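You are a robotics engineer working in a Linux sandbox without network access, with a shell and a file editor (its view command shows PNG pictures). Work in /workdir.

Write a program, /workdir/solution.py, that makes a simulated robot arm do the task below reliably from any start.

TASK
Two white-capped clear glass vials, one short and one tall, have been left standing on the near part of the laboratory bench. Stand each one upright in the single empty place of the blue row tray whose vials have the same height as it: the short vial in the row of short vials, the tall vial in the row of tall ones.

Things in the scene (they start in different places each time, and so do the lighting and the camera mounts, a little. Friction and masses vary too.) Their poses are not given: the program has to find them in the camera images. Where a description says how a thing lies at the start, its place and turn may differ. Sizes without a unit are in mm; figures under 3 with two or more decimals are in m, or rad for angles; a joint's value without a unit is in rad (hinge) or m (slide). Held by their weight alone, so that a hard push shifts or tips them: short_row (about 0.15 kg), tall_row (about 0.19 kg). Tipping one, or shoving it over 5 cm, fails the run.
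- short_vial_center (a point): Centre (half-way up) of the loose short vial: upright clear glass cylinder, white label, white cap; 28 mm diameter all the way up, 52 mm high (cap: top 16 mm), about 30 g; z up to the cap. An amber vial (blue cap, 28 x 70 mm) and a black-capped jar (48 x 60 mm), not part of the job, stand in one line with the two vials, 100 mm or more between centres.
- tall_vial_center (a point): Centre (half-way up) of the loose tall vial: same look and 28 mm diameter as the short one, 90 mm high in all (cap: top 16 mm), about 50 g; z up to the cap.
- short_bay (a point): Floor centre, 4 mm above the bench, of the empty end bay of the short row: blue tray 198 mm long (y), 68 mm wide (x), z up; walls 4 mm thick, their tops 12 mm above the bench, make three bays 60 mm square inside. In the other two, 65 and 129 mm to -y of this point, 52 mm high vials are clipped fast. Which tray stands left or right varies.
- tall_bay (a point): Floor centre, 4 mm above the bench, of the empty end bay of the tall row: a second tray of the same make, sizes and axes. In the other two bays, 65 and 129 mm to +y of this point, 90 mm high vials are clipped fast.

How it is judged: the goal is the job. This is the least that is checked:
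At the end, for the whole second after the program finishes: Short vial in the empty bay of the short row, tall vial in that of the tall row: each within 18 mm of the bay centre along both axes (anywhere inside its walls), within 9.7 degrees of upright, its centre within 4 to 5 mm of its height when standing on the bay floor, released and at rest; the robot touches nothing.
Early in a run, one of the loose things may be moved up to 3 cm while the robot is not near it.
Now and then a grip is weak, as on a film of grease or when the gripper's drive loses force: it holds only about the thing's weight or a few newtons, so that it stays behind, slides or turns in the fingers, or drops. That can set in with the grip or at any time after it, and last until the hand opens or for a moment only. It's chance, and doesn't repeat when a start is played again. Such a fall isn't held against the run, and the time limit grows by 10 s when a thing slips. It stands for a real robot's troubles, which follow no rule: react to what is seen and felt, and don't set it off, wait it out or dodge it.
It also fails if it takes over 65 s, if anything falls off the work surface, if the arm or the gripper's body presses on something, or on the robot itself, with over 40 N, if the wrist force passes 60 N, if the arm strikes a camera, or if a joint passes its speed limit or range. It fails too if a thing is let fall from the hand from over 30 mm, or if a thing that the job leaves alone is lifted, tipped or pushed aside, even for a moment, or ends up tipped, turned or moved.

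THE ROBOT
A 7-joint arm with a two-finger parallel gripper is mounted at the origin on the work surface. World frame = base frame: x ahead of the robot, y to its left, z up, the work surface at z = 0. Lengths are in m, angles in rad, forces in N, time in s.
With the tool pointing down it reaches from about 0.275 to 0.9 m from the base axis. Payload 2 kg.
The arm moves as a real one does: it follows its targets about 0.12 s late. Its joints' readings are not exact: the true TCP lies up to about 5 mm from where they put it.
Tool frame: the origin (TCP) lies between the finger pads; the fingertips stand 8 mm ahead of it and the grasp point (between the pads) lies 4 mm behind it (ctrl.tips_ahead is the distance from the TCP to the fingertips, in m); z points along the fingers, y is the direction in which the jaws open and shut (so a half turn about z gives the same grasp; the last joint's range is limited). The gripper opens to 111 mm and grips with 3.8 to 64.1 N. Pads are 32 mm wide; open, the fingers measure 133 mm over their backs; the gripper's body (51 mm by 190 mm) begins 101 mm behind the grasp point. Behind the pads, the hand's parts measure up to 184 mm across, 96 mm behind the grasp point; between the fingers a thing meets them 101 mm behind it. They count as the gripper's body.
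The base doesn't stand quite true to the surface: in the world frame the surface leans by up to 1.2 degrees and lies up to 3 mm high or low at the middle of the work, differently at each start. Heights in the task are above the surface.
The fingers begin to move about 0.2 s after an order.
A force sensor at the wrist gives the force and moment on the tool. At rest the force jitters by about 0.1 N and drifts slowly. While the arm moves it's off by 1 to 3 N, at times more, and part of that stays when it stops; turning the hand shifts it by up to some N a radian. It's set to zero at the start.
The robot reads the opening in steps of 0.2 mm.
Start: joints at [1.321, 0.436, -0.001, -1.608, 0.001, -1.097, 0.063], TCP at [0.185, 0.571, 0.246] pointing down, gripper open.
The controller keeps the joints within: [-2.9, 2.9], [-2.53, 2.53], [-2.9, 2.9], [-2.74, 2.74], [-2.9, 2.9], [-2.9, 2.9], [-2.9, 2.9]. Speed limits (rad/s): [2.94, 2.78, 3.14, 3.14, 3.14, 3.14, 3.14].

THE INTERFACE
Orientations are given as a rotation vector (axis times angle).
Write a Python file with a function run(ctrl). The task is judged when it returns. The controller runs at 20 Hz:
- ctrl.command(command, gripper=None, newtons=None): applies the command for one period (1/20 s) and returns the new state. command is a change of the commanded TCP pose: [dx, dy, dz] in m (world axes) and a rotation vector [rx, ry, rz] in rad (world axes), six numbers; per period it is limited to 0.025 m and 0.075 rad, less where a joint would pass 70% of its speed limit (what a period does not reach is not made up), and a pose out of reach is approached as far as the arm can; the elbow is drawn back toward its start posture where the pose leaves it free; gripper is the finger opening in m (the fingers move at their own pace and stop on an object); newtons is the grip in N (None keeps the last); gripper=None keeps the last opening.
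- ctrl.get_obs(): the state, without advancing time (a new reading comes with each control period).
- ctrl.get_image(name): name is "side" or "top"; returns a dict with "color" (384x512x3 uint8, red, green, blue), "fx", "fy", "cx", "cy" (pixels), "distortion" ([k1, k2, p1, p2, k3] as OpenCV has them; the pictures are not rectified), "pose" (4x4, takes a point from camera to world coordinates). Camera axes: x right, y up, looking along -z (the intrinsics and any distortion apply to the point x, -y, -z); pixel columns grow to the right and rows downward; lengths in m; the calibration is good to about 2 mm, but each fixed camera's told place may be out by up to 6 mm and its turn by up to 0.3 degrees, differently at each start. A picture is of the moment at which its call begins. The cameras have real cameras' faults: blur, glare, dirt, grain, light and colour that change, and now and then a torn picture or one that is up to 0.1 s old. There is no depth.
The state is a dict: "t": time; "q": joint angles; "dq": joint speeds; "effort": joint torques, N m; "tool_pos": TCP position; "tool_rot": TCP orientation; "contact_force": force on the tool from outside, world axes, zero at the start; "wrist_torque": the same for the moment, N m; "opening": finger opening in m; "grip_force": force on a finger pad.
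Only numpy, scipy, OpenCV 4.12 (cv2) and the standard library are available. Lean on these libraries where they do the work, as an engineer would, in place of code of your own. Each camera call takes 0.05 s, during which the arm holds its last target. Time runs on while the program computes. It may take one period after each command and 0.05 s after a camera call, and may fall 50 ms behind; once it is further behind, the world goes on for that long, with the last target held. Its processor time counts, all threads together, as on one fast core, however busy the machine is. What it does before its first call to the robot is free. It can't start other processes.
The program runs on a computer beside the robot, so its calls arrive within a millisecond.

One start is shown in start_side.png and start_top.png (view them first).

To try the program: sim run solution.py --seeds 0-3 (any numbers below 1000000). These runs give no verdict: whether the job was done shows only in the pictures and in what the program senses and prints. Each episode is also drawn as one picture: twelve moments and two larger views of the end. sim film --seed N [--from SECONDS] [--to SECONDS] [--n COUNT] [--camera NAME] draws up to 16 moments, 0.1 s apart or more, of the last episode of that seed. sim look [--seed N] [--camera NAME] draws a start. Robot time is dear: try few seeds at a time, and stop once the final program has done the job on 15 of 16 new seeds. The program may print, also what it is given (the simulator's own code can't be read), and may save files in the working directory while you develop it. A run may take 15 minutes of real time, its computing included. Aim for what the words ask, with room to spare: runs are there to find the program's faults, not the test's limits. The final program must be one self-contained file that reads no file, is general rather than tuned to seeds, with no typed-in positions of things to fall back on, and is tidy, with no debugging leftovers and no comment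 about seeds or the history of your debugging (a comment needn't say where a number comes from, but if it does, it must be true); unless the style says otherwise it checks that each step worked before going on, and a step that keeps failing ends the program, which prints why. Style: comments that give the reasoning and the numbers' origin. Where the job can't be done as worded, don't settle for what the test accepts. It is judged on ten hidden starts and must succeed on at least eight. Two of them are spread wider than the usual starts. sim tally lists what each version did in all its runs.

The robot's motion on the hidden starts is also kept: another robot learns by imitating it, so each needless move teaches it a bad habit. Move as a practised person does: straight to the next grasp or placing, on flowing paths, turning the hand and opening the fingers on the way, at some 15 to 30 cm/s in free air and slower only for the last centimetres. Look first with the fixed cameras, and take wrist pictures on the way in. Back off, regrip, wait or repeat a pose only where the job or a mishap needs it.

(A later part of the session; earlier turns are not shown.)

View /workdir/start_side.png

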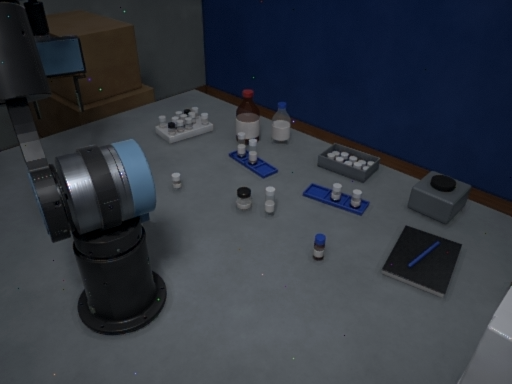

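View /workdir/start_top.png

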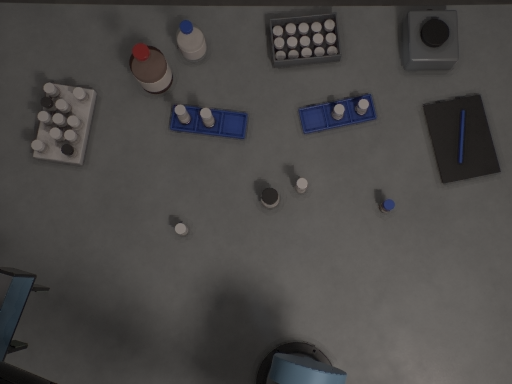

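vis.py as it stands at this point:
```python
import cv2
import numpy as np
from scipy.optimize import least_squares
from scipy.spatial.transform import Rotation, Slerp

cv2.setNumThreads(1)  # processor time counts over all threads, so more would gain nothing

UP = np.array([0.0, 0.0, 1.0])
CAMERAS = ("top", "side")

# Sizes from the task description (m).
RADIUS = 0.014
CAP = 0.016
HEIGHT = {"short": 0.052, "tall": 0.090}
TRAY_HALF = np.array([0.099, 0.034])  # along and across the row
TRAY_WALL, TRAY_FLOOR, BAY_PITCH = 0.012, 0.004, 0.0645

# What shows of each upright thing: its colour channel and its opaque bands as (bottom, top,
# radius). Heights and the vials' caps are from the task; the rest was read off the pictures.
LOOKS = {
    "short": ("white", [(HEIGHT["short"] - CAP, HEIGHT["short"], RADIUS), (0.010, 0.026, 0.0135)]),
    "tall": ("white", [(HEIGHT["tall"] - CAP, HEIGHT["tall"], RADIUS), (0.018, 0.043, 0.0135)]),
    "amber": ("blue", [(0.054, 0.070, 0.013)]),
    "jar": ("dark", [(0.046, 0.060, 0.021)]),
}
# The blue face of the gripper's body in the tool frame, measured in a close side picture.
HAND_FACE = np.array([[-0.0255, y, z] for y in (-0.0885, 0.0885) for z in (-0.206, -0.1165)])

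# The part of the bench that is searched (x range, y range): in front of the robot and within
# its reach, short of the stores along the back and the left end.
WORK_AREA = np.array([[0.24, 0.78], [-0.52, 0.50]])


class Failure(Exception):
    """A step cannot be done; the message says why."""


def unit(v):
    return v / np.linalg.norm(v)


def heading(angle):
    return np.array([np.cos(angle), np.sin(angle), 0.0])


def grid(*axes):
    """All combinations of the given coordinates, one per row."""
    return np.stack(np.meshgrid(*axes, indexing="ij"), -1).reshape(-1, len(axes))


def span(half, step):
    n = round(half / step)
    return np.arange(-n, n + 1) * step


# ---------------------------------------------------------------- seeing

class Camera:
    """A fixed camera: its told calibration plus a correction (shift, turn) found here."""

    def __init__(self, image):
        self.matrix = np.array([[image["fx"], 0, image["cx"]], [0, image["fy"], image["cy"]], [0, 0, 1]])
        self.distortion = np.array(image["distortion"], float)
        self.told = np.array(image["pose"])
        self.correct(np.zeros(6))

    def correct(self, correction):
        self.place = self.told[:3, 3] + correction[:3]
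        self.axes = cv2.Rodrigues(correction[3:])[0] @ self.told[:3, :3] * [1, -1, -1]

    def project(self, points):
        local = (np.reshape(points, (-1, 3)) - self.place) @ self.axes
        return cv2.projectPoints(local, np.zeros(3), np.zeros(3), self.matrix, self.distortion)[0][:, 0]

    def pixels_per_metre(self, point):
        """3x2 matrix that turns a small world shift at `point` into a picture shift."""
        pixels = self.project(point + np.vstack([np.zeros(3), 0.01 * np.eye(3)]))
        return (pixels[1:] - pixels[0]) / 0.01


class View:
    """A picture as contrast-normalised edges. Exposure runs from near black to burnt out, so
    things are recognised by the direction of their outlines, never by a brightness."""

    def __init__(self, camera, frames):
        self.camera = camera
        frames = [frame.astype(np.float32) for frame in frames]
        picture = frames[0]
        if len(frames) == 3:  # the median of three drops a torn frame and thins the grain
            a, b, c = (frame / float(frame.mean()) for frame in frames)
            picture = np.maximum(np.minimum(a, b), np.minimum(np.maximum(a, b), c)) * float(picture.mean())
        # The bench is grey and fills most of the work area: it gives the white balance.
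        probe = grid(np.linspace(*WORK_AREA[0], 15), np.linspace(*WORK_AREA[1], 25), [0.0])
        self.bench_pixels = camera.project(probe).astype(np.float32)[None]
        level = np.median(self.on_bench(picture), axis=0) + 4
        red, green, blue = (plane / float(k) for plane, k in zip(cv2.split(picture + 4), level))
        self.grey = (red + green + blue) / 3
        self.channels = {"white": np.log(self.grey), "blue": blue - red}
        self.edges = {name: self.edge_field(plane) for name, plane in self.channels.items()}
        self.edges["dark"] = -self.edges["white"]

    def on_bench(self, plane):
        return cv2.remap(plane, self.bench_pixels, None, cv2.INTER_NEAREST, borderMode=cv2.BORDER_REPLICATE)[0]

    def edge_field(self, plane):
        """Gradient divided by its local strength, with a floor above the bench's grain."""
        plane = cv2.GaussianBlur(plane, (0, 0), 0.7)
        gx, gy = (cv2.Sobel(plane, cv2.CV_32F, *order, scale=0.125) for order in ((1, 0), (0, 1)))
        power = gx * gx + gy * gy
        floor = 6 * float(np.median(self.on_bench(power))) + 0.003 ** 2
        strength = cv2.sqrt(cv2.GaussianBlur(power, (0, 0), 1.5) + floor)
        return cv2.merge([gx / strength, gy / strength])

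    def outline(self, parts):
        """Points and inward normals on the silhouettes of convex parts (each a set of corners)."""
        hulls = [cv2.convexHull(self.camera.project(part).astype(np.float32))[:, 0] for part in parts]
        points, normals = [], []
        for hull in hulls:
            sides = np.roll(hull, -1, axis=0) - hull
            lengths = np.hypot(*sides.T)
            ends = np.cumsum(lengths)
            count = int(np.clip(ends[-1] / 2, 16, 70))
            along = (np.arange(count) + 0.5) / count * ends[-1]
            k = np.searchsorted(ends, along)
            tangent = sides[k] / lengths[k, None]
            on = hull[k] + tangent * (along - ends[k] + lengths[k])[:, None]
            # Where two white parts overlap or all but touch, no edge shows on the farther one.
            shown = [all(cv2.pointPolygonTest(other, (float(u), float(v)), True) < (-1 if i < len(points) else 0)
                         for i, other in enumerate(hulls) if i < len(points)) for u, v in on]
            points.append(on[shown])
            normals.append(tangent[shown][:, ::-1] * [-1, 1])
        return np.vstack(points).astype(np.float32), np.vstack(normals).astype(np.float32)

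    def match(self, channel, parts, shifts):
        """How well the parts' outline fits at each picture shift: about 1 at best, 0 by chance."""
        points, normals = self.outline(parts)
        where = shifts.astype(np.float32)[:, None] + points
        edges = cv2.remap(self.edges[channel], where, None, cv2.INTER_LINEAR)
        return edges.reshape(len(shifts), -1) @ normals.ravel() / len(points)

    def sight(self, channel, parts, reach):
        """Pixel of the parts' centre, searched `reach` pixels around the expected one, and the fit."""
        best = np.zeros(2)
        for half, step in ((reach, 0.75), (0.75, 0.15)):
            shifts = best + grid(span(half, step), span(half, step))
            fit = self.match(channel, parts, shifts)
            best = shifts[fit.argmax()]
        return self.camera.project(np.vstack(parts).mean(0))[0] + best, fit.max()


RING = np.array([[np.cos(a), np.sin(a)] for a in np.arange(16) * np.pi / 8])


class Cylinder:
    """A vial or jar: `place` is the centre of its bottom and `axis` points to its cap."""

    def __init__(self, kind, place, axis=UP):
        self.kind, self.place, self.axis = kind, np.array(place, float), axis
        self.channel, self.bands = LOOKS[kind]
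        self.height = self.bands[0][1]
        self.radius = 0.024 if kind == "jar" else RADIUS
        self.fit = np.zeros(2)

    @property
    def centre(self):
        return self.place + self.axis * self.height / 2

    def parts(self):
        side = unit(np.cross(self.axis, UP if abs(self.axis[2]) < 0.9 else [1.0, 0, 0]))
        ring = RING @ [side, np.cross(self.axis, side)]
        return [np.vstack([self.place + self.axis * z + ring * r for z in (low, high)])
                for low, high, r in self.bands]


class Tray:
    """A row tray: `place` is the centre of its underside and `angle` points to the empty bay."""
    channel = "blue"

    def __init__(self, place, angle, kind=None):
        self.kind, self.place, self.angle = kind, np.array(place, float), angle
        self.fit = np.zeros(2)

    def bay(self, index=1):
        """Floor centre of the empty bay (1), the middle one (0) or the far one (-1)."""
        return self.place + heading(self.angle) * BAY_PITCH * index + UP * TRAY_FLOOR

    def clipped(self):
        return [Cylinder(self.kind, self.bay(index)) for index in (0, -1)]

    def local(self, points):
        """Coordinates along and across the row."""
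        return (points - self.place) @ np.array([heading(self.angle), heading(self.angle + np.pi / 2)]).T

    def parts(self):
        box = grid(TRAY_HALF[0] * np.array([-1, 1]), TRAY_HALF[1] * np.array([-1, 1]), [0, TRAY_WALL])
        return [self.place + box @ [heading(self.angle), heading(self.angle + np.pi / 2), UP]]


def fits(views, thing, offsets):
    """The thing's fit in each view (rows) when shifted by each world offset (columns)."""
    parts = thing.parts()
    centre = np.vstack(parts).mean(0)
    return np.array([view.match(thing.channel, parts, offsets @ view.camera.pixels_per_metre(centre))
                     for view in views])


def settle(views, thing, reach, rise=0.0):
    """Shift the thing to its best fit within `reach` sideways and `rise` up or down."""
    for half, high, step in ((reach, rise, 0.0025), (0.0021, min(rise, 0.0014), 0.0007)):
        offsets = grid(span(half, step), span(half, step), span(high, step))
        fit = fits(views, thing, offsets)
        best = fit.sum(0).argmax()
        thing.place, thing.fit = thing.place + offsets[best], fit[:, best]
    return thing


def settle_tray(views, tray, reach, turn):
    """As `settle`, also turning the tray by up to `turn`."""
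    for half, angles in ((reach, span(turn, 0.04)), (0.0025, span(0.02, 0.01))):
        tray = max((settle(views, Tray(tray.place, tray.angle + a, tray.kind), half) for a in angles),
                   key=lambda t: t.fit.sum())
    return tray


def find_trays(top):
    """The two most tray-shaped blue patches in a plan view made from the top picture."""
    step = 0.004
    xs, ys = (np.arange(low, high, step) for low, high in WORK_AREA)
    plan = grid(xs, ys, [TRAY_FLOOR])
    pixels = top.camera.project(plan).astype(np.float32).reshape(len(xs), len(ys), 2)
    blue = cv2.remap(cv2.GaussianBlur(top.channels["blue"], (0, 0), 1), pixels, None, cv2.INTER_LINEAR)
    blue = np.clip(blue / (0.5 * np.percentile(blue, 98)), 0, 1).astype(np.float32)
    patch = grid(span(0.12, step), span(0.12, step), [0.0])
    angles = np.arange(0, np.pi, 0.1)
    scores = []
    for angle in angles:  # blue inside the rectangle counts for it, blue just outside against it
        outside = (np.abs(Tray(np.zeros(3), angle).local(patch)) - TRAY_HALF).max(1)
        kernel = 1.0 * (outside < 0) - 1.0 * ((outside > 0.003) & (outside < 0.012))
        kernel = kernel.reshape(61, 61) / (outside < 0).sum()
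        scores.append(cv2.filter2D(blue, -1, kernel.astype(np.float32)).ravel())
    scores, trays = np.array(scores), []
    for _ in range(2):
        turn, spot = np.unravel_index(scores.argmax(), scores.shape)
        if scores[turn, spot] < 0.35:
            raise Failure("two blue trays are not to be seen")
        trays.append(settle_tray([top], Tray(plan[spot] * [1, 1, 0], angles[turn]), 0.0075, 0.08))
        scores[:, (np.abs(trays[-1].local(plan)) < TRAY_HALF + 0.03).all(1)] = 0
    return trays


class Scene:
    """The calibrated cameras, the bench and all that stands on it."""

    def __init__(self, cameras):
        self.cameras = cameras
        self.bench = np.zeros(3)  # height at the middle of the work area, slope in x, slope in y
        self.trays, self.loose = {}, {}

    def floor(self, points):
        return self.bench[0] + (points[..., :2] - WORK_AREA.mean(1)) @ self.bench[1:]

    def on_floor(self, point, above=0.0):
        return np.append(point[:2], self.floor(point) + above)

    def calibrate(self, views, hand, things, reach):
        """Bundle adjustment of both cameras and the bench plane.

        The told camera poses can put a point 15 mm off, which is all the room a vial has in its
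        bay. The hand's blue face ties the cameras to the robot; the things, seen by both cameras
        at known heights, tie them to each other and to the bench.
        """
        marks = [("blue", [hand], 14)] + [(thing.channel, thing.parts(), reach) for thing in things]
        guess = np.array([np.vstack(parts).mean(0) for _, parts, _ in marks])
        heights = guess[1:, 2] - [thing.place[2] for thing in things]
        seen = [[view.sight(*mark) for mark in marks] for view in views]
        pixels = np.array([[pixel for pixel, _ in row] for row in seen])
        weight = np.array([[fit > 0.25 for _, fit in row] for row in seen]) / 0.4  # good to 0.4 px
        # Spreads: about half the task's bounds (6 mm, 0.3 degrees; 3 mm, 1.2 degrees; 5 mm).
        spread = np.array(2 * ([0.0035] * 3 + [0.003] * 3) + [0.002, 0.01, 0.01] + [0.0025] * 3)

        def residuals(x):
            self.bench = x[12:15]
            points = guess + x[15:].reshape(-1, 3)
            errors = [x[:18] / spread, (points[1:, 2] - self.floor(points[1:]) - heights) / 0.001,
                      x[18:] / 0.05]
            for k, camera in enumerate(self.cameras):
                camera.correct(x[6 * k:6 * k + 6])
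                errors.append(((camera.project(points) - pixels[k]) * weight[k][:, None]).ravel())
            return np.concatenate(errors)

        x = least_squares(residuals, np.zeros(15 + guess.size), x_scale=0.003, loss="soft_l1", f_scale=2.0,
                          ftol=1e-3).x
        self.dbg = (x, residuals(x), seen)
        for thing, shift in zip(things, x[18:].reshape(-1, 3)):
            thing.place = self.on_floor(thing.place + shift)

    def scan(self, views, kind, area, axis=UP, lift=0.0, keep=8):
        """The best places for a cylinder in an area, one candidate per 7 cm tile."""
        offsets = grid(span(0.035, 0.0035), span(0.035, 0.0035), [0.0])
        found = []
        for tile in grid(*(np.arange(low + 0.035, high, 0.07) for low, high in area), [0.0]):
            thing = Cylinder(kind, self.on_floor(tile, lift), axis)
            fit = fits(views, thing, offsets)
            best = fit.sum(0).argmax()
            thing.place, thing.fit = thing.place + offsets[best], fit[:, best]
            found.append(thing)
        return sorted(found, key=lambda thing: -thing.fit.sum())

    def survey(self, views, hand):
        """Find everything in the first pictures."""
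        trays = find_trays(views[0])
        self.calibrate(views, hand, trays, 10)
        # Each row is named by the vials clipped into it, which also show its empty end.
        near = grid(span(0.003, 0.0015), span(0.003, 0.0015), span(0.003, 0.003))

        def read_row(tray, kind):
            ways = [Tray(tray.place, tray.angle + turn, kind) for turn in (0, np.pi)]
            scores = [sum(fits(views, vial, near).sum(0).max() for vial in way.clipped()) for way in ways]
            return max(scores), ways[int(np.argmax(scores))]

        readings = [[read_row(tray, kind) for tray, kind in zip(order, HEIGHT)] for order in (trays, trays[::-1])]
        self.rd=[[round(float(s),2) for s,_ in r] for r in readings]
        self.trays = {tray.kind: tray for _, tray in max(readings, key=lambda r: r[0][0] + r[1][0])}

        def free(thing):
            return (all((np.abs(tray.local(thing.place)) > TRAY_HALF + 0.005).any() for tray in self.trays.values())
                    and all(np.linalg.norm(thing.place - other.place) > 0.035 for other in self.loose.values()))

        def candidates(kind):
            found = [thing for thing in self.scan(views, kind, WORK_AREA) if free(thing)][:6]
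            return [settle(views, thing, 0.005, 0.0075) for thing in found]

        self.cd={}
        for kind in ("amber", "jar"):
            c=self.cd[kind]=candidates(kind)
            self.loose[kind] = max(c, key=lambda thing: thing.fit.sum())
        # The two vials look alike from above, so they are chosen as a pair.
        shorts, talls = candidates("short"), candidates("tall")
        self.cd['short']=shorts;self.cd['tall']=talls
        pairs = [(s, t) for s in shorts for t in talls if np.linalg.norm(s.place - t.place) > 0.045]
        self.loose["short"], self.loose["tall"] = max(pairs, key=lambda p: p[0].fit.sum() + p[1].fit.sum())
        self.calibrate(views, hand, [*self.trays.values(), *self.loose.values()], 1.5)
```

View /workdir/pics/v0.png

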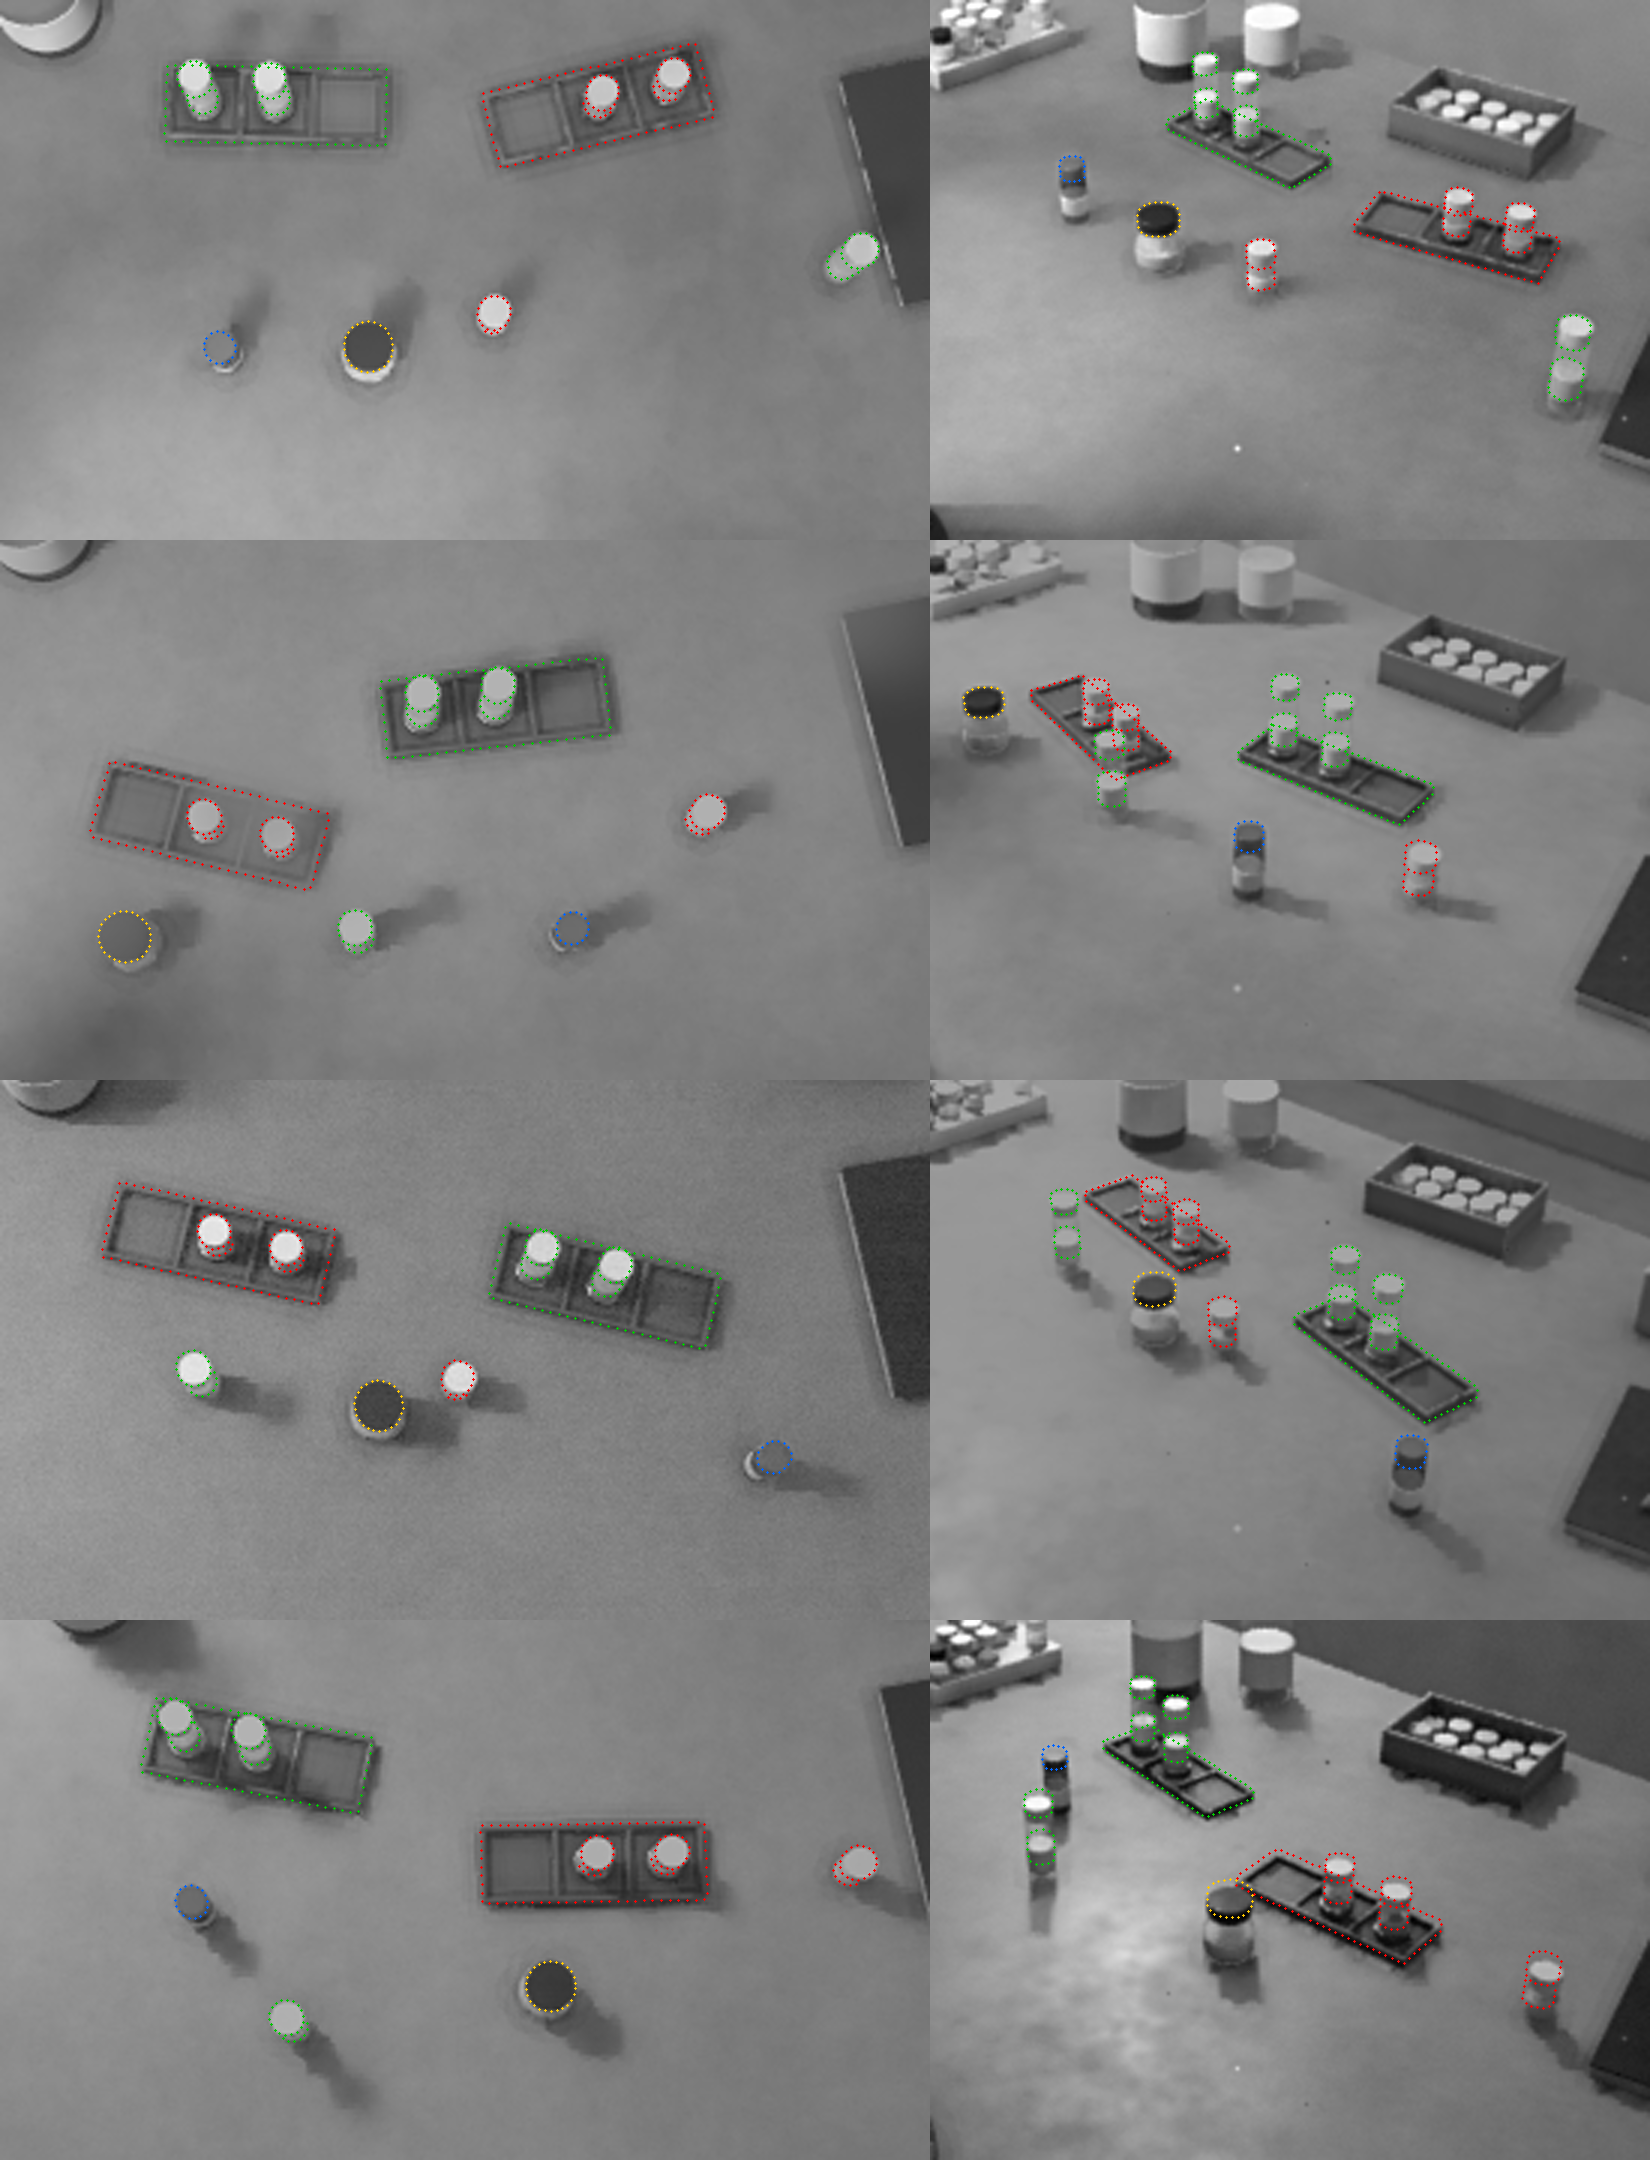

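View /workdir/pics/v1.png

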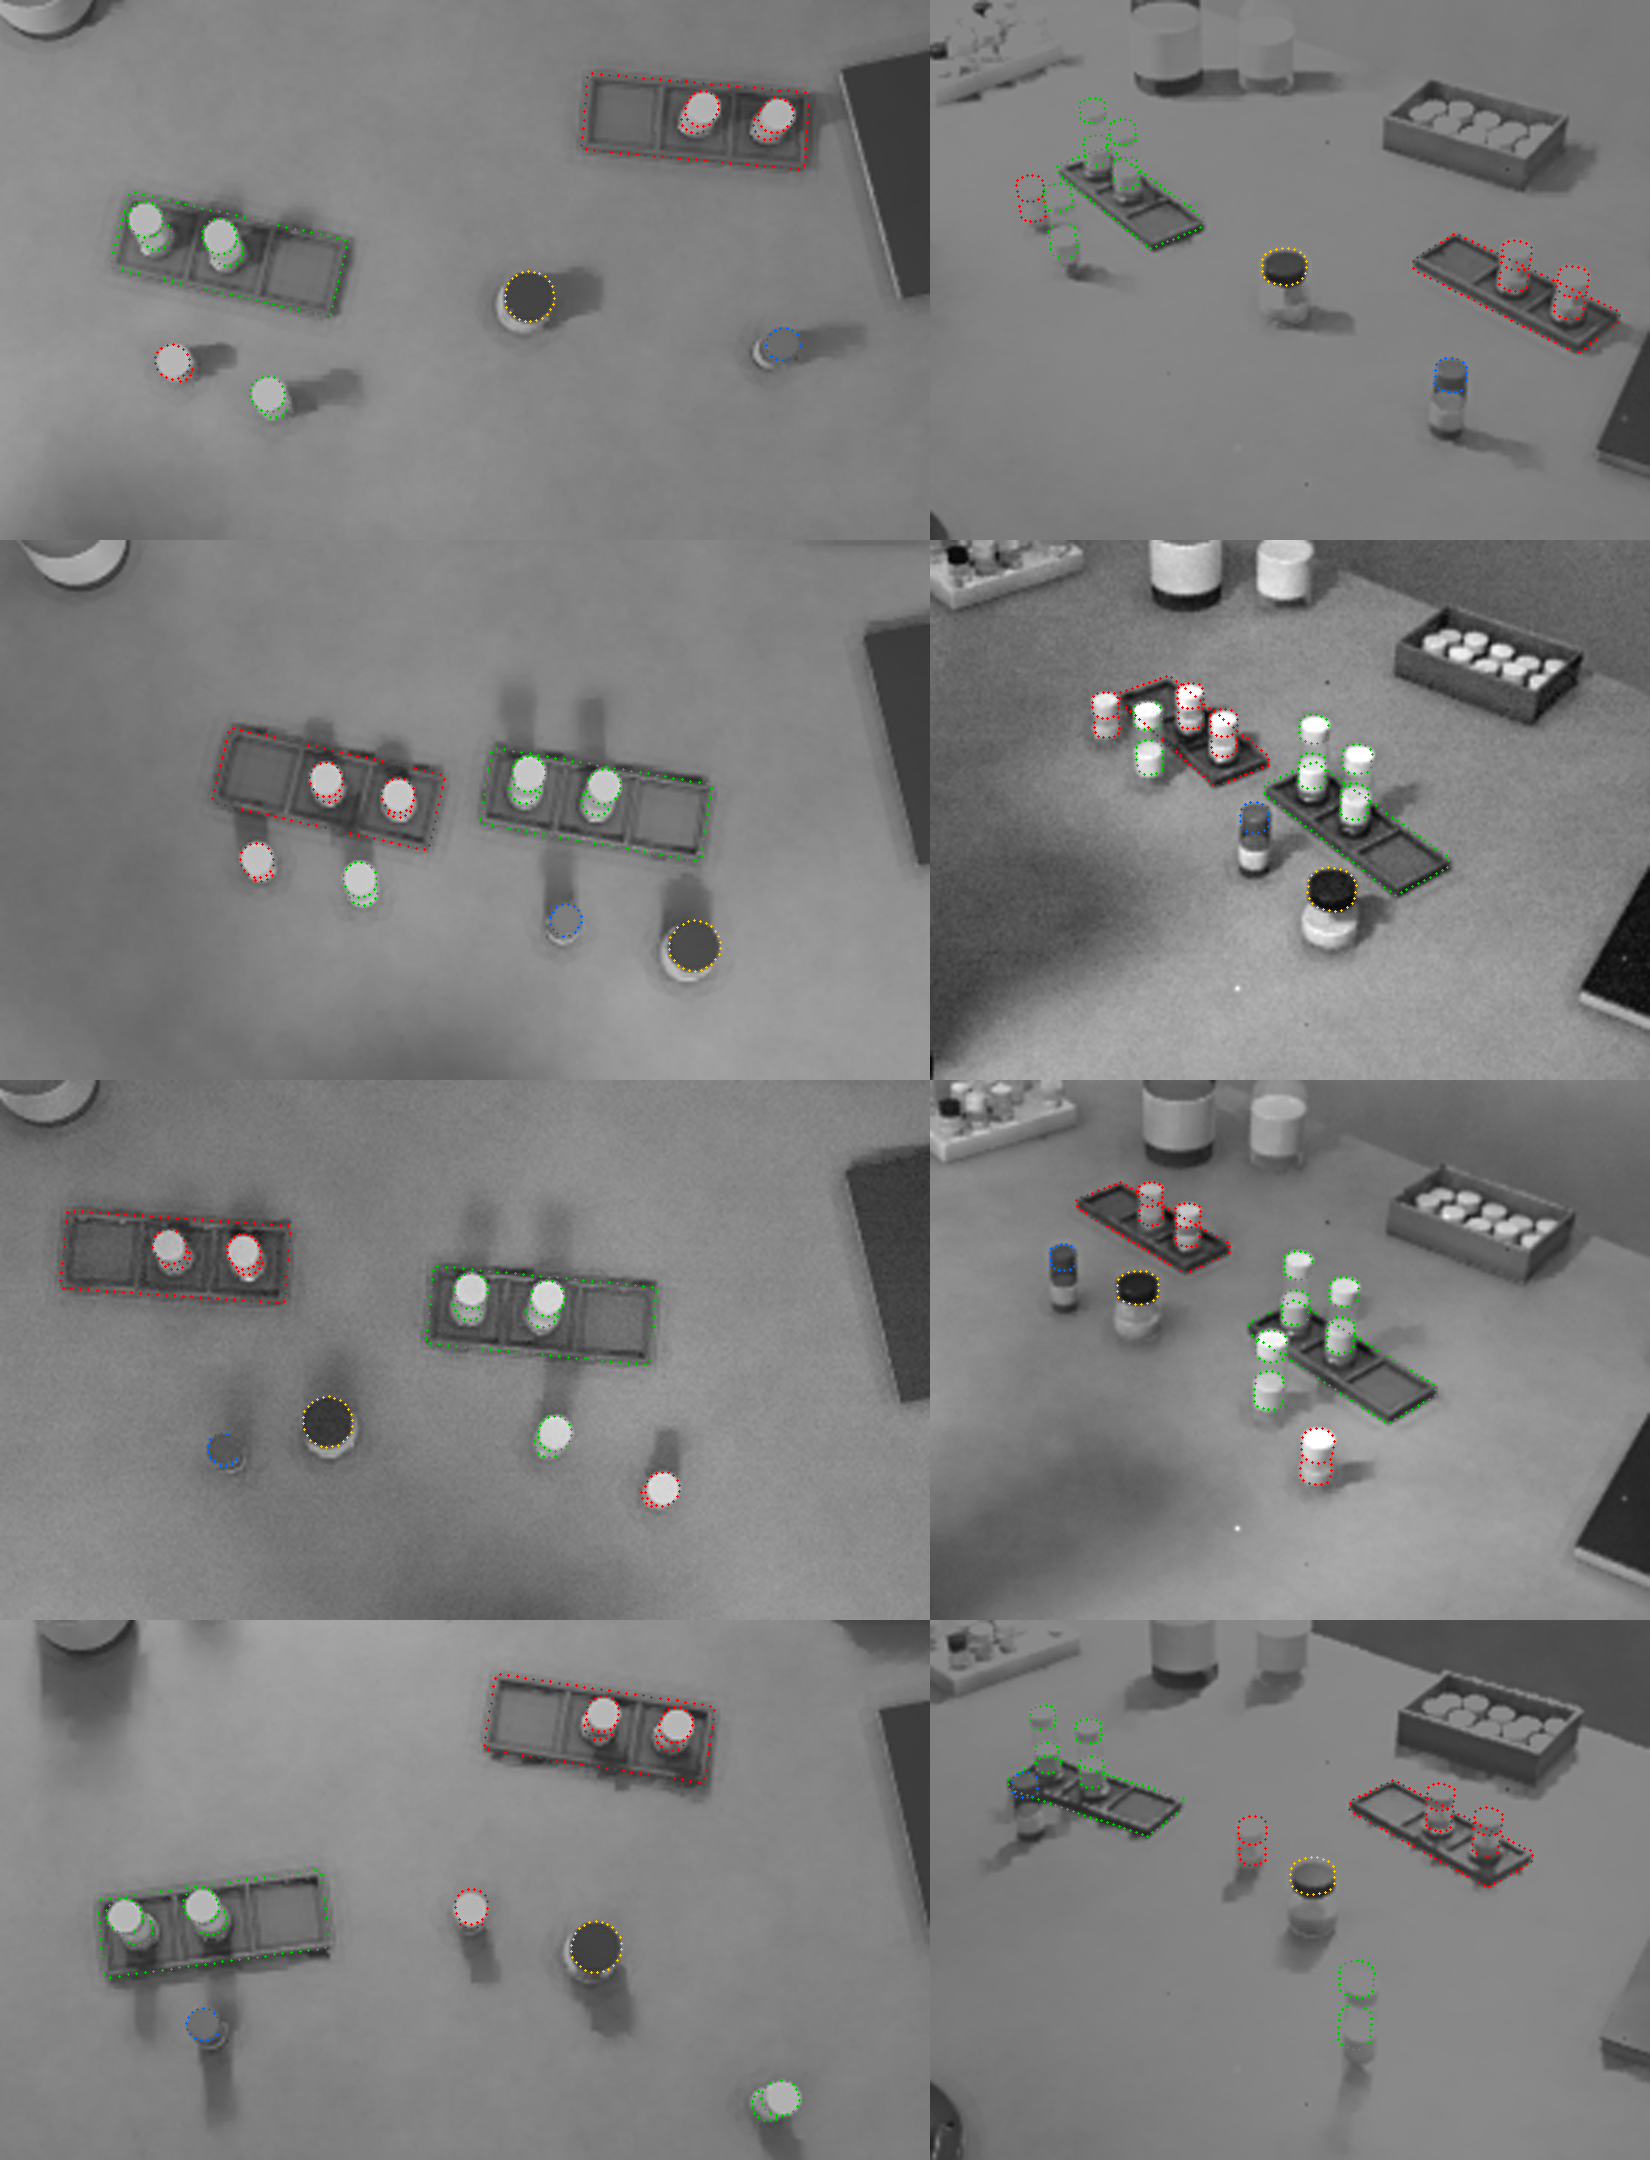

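```bash
cd /workdir; python3 - <<'E'
s=open('vis.py').read()
s=s.replace("""        return edges.reshape(len(shifts), -1) @ normals.ravel() / len(points)
""","""        inward = edges[..., 0] * normals[:, 0] + edges[..., 1] * normals[:, 1]
        if channel == "white":  # against the light, a white side is darker than the bench
            inward = np.maximum(inward, -KAPPA[0] * inward)
        return inward.mean(1)
""").replace("CAMERAS =","KAPPA=[0.5]\nCAMERAS =")
s=s.replace("""        # The two vials look""","""        self.calibrate(views, hand, [*self.trays.values(), *self.loose.values()], 3)
        # The two vials look""").replace("""        self.calibrate(views, hand, [*self.trays.values(), *self.loose.values()], 1.5)\n""","")
s=s.replace("settle(views, thing, 0.005, 0.0075) for","settle(views, thing, 0.005, rise) for").replace("def candidates(kind):","def candidates(kind, rise=0.0):").replace("self.cd[kind]=candidates(kind)","self.cd[kind]=candidates(kind,0.0075)")
open('vis.py','w').write(s)
E
python3 tv.py | grep -v -e amber -e jar | sed 's/\([0-9]\.[0-9][0-9]\)[0-9]*/\1/g'; cat > tl.py <<'E'
import pickle,vis,numpy as np
from vis import *
S=pickle.load(open('data/S.pk','rb'))
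near=grid(span(.002,.001),span(.002,.001),[0.])
for kind,los,his in(('short',range(6,16,2),range(20,34,2)),('tall',range(12,24,2),range(36,50,2))):
  print(kind,list(his))
  for lo in los:
    row=[]
    for hi in his:
      tot=0
      for s,v in S:
        for t in [s.loose[kind]]+s.trays[kind].clipped():
          t.bands=[t.bands[0],(lo/1e3,hi/1e3,.0135)];tot+=fits(v,t,near).sum(0).max()
      row.append(tot/48)
    print(lo,np.round(row,3))
for r0 in (.012,.013,.014,.015):
  print(r0,[np.round(np.mean([fits(v,(setattr(t,'bands',[(LOOKS[k][1][0][0],LOOKS[k][1][0][1],r0),(*LOOKS[k][1][1][:2],r1)]),t)[1],near).sum(0).max() for s,v in S for k in HEIGHT for t in [s.loose[k]]]),3) for r1 in (.012,.013,.014,.015)])
E
python3 tl.py
```

```text
0 t 0.08 1.14 x [ 3.56 -2.27 -2.69 -2.59 -1.73 -1.6  -2.27  0.57  2.43  1.41 -2.26  2.94 -0.36 -4.55 -0.58 -0.52  0.82  0.69] res 0.6 hand [0.79 0.63] [[4.22, 4.02], [3.45, 2.71]]
     short [494.8  -22.3   -0.25] [1.26 0.91] others [(1.57, 312), (1.13, 508), (1.08, 353), (0.99, 319)]
     tall [ 535.8  -332.1    -0.37] [1.12 0.97] others [(1.53, 313), (1.05, 764), (1.05, 876), (1.07, 764)]
1 t 0.04 1.18 x [-0.65 -0.51 -3.64  0.1   2.63  0.3  -2.   -1.77  2.79 -0.18 -2.38  1.19  0.27 -0.08  8.33  1.36  1.17 -0.09] res 0.9 hand [0.56 0.67] [[3.28, 2.73], [3.66, 3.73]]
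     short [ 524.9  -213.8    -1.36] [1.18 0.81] others [(1.75, 316), (1.04, 619), (0.99, 742), (1.02, 489)]
     tall [422.7   86.9    0.98] [1.15 0.76] others [(1.32, 312), (1.32, 312), (1.00, 461), (0.95, 444)]
2 t 0.03 0.92 x [-0.6  -0.48 -4.27  0.41  1.76  0.6  -3.9  -2.97  0.95 -1.55  0.37  1.9   0.95  4.27  7.01  2.25  1.75 -0.07] res 0.7 hand [0.52 0.7 ] [[3.48, 3.6], [3.24, 2.48]]
     short [507.4   -0.2    0.95] [1.21 0.69] others [(1.62, 229), (1.10, 321), (0.95, 430), (0.99, 43)]
     tall [505.3  225.5    2.42] [1.12 0.61] others [(1.29, 226), (0.93, 653), (0.93, 652), (0.88, 206)]
3 t 0.03 1.05 x [ 1.03  1.23 -2.85  2.02  0.93  0.84 -3.26 -1.56  3.15  0.23 -1.07  0.87  0.   17.72  1.99  1.02  0.16 -0.14] res 1.2 hand [0.75 0.55] [[3.49, 3.48], [3.03, 2.24]]
     short [ 542.7  -316.3     0.13] [1.13 0.59] others [(1.91, 511), (1.90, 511), (1.02, 251), (1.01, 672)]
     tall [393.   170.2   -1.37] [1.17 0.59] others [(1.07, 497), (1.09, 695), (0.95, 469), (0.93, 411)]
4 t 0.05 1.19 x [-3.4   0.1   4.6  -0.24  1.27  1.33  1.96  2.42 -2.45 -0.81  1.86 -1.09 -0.25  0.43  9.25  0.6  -1.26 -0.4 ] res 0.7 hand [0.71 0.67] [[3.83, 3.12], [2.87, 2.37]]
     short [441.9  248.2    2.44] [1.18 0.35] others [(1.69, 86), (1.10, 271), (1.03, 282), (1.03, 239)]
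     tall [408.   163.9    1.14] [1.19 0.5 ] others [(1.27, 82), (0.94, 311), (0.92, 235), (0.93, 668)]
5 t 0.04 1.13 x [ 0.77 -0.45 -1.34 -0.3  -0.01 -0.58 -1.31 -0.31  1.03 -0.11 -0.33  1.45 -0.23  6.24  1.15  0.27  0.39  0.5 ] res 0.8 hand [0.87 0.77] [[4.29, 4.23], [3.39, 2.88]]
     short [489.9  196.4   -0.12] [1.25 1.07] others [(1.77, 94), (1.75, 89), (1.28, 280), (1.13, 227)]
     tall [468.9  105.4   -0.29] [1.19 1.12] others [(1.55, 90), (1.23, 215), (1.10, 473), (1.12, 198)]
6 t 0.03 1.14 x [ 1.08  0.87 -1.    1.21 -1.34 -0.69 -1.06 -2.33 -1.16 -1.22  1.61  0.43  1.4  -4.38  4.64 -0.02  0.71 -0.99] res 0.9 hand [0.63 0.71] [[4.0, 4.23], [3.41, 2.76]]
     short [ 422.7  -172.5     1.24] [1.24 0.99] others [(1.55, 103), (1.29, 251), (1.04, 771), (0.97, 82)]
     tall [464.7  -78.3    1.26] [1.22 1.11] others [(1.50, 102), (1.51, 102), (1.15, 649), (1.02, 64)]
7 t 0.03 1.07 x [ 0.35  0.94 -1.36  1.28  1.11 -0.74  0.75 -1.93  0.4  -1.66 -2.01 -0.78  0.28 -3.99 11.35 -0.56  0.48  0.04] res 1.3 hand [0.7  0.67] [[2.98, 3.27], [3.0, 2.22]]
     short [515.8   16.6    0.55] [1.17 0.51] others [(1.44, 302), (1.41, 303), (1.10, 265), (1.01, 454)]
     tall [ 357.2  -241.8    -2.07] [1.11 0.44] others [(1.22, 299), (1.07, 443), (1.03, 409), (1.00, 779)]
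8 t 0.04 1.19 x [-1.29  0.07 -4.8   0.69  3.62  0.66 -0.16 -3.35  2.12 -0.93 -3.54 -1.05 -0.34  0.26 -6.66  0.74  1.58  1.59] res 1.0 hand [0.86 0.67] [[3.54, 3.27], [3.32, 2.74]]
     short [ 522.8 -310.     1.9] [1.06 0.88] others [(1.37, 571), (1.36, 571)]
     tall [401.7  244.    -1.87] [0.91 0.7 ] others [(1.19, 560), (1.19, 560), (1.0, 395), (0.94, 742)]
9 t 0.03 1.23 x [ 1.33  1.69 -1.3   1.67  0.69 -1.35 -1.77  0.34  2.12  0.3  -2.86  2.62 -0.99  2.55 -1.85  0.2  -1.03  1.14] res 0.8 hand [0.6  0.73] [[4.22, 4.42], [3.35, 3.04]]
     short [ 413.9  -355.5    -0.61] [0.92 1.08] others [(1.88, 353), (1.88, 353), (1.10, 453), (1.08, 938)]
     tall [442.9   -3.8   -1.08] [1.17 1.15] others [(1.13, 583), (1.05, 344), (1.01, 175), (1.01, 567)]
10 t 0.04 1.27 x [ 3.75  0.56 -0.63  0.56 -2.12 -0.71 -1.26 -0.11 -1.26 -1.79  0.08  0.58 -0.72  9.67 -7.24 -1.09 -0.22  2.25] res 0.7 hand [0.82 0.66] [[3.92, 3.92], [3.19, 2.48]]
     short [ 541.   -168.6     1.13] [0.88 1.13] others [(1.50, 459), (1.23, 219), (1.23, 219), (1.16, 512)]
     tall [537.5  290.2   -2.42] [0.95 1.19] others [(1.17, 458), (1.12, 494), (1.17, 458), (1.11, 441)]
11 t 0.04 1.07 x [ 0.34 -0.03 -2.31  0.28  1.02 -0.2   0.42 -2.89  0.01 -2.33 -1.34 -1.18  0.39  0.13  9.65 -0.39  1.44  0.51] res 0.8 hand [0.7  0.72] [[4.09, 4.09], [3.31, 2.64]]
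     short [544.5  128.2    1.89] [1.25 0.83] others [(1.62, 214), (1.0, 349), (0.93, 406), (0.94, 98)]
     tall [425.5  -51.    -0.16] [1.16 0.92] others [(1.49, 211), (1.0, 481), (1.0, 481), (0.94, 638)]
12 t 0.04 1.13 x [  2.23   0.22  -7.22   1.03   1.96  -1.61  -3.83  -4.32   1.31  -1.05  -2.09   2.78   0.42  16.27 -10.77   0.65   1.91   1.28] res 7.7 hand [0.71 0.57] [[3.92, 3.21], [2.53, 2.28]]
     short [ 396.4  -354.4     2.48] [0.65 0.94] others [(1.73, 265), (1.70, 265), (1.07, 870), (1.04, 522)]
     tall [466.8  -97.5    0.61] [1.09 1.01] others [(1.10, 668), (0.93, 379), (0.97, 253), (0.88, 562)]
13 t 0.05 1.12 x [-2.27 -1.21 -3.8  -1.42  4.59 -0.05 -1.54 -1.87  0.44 -0.49 -2.47  1.75  0.26 -9.6  -2.62  1.98  1.6   1.12] res 5.9 hand [0.67 0.69] [[3.83, 3.31], [2.82, 2.88]]
     short [ 529.8  -238.2     0.33] [1.2  0.61] others [(1.5, 80), (1.00, 346), (0.94, 746)]
     tall [ 565.5  -165.1     0.15] [1.2  0.56] others [(1.24, 77), (1.15, 79), (0.91, 709), (0.89, 307)]
14 t 0.04 1.19 x [ 1.48 -1.17 -1.4  -1.08 -1.24 -0.06  0.52 -0.68  1.42  1.24  0.01 -1.12 -0.15 10.86 -8.99 -1.02  0.95  0.21] res 0.6 hand [0.59 0.68] [[3.19, 3.69], [3.04, 1.85]]
     short [ 575.3  -160.6     1.46] [1.06 0.72] others [(1.79, 229), (1.03, 467), (0.94, 202), (0.99, 640)]
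     tall [502.5   58.2   -1.18] [1.15 0.79] others [(1.13, 223), (1.09, 513), (0.97, 237), (1.04, 417)]
15 t 0.04 1.09 x [ 0.66 -1.   -2.05 -0.67  0.68 -2.56  0.2  -0.09  2.61 -0.61 -2.71  2.03 -1.06  5.99  6.86 -0.44  0.54  1.4 ] res 0.6 hand [0.81 0.68] [[3.89, 3.55], [2.67, 2.33]]
     short [ 410.8  -142.7    -2.49] [1.24 0.88] others [(1.76, 270), (1.14, 746), (1.14, 746), (1.07, 599)]
     tall [433.9  124.    -0.57] [1.24 0.95] others [(1.25, 263), (1.16, 419), (1.04, 484), (1.04, 443)]
short [20, 22, 24, 26, 28, 30, 32]
6 [1.904 1.907 1.911 1.915 1.912 1.911 1.91 ]
8 [1.896 1.903 1.906 1.909 1.906 1.906 1.907]
10 [1.876 1.878 1.884 1.886 1.885 1.886 1.888]
12 [1.853 1.86  1.861 1.864 1.862 1.863 1.863]
14 [1.834 1.841 1.848 1.848 1.847 1.847 1.845]
tall [36, 38, 40, 42, 44, 46, 48]
12 [1.828 1.865 1.894 1.906 1.898 1.872 1.838]
14 [1.831 1.869 1.896 1.91  1.901 1.874 1.839]
16 [1.829 1.864 1.895 1.907 1.899 1.87  1.835]
18 [1.813 1.849 1.878 1.892 1.884 1.858 1.821]
20 [1.785 1.823 1.853 1.869 1.862 1.834 1.799]
22 [1.755 1.794 1.826 1.843 1.836 1.808 1.771]
0.012 [np.float32(1.789), np.float32(1.826), np.float32(1.829), np.float32(1.801)]
0.013 [np.float32(1.891), np.float32(1.918), np.float32(1.917), np.float32(1.881)]
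0.014 [np.float32(1.925), np.float32(1.946), np.float32(1.942), np.float32(1.899)]
0.015 [np.float32(1.864), np.float32(1.881), np.float32(1.871), np.float32(1.832)]
```

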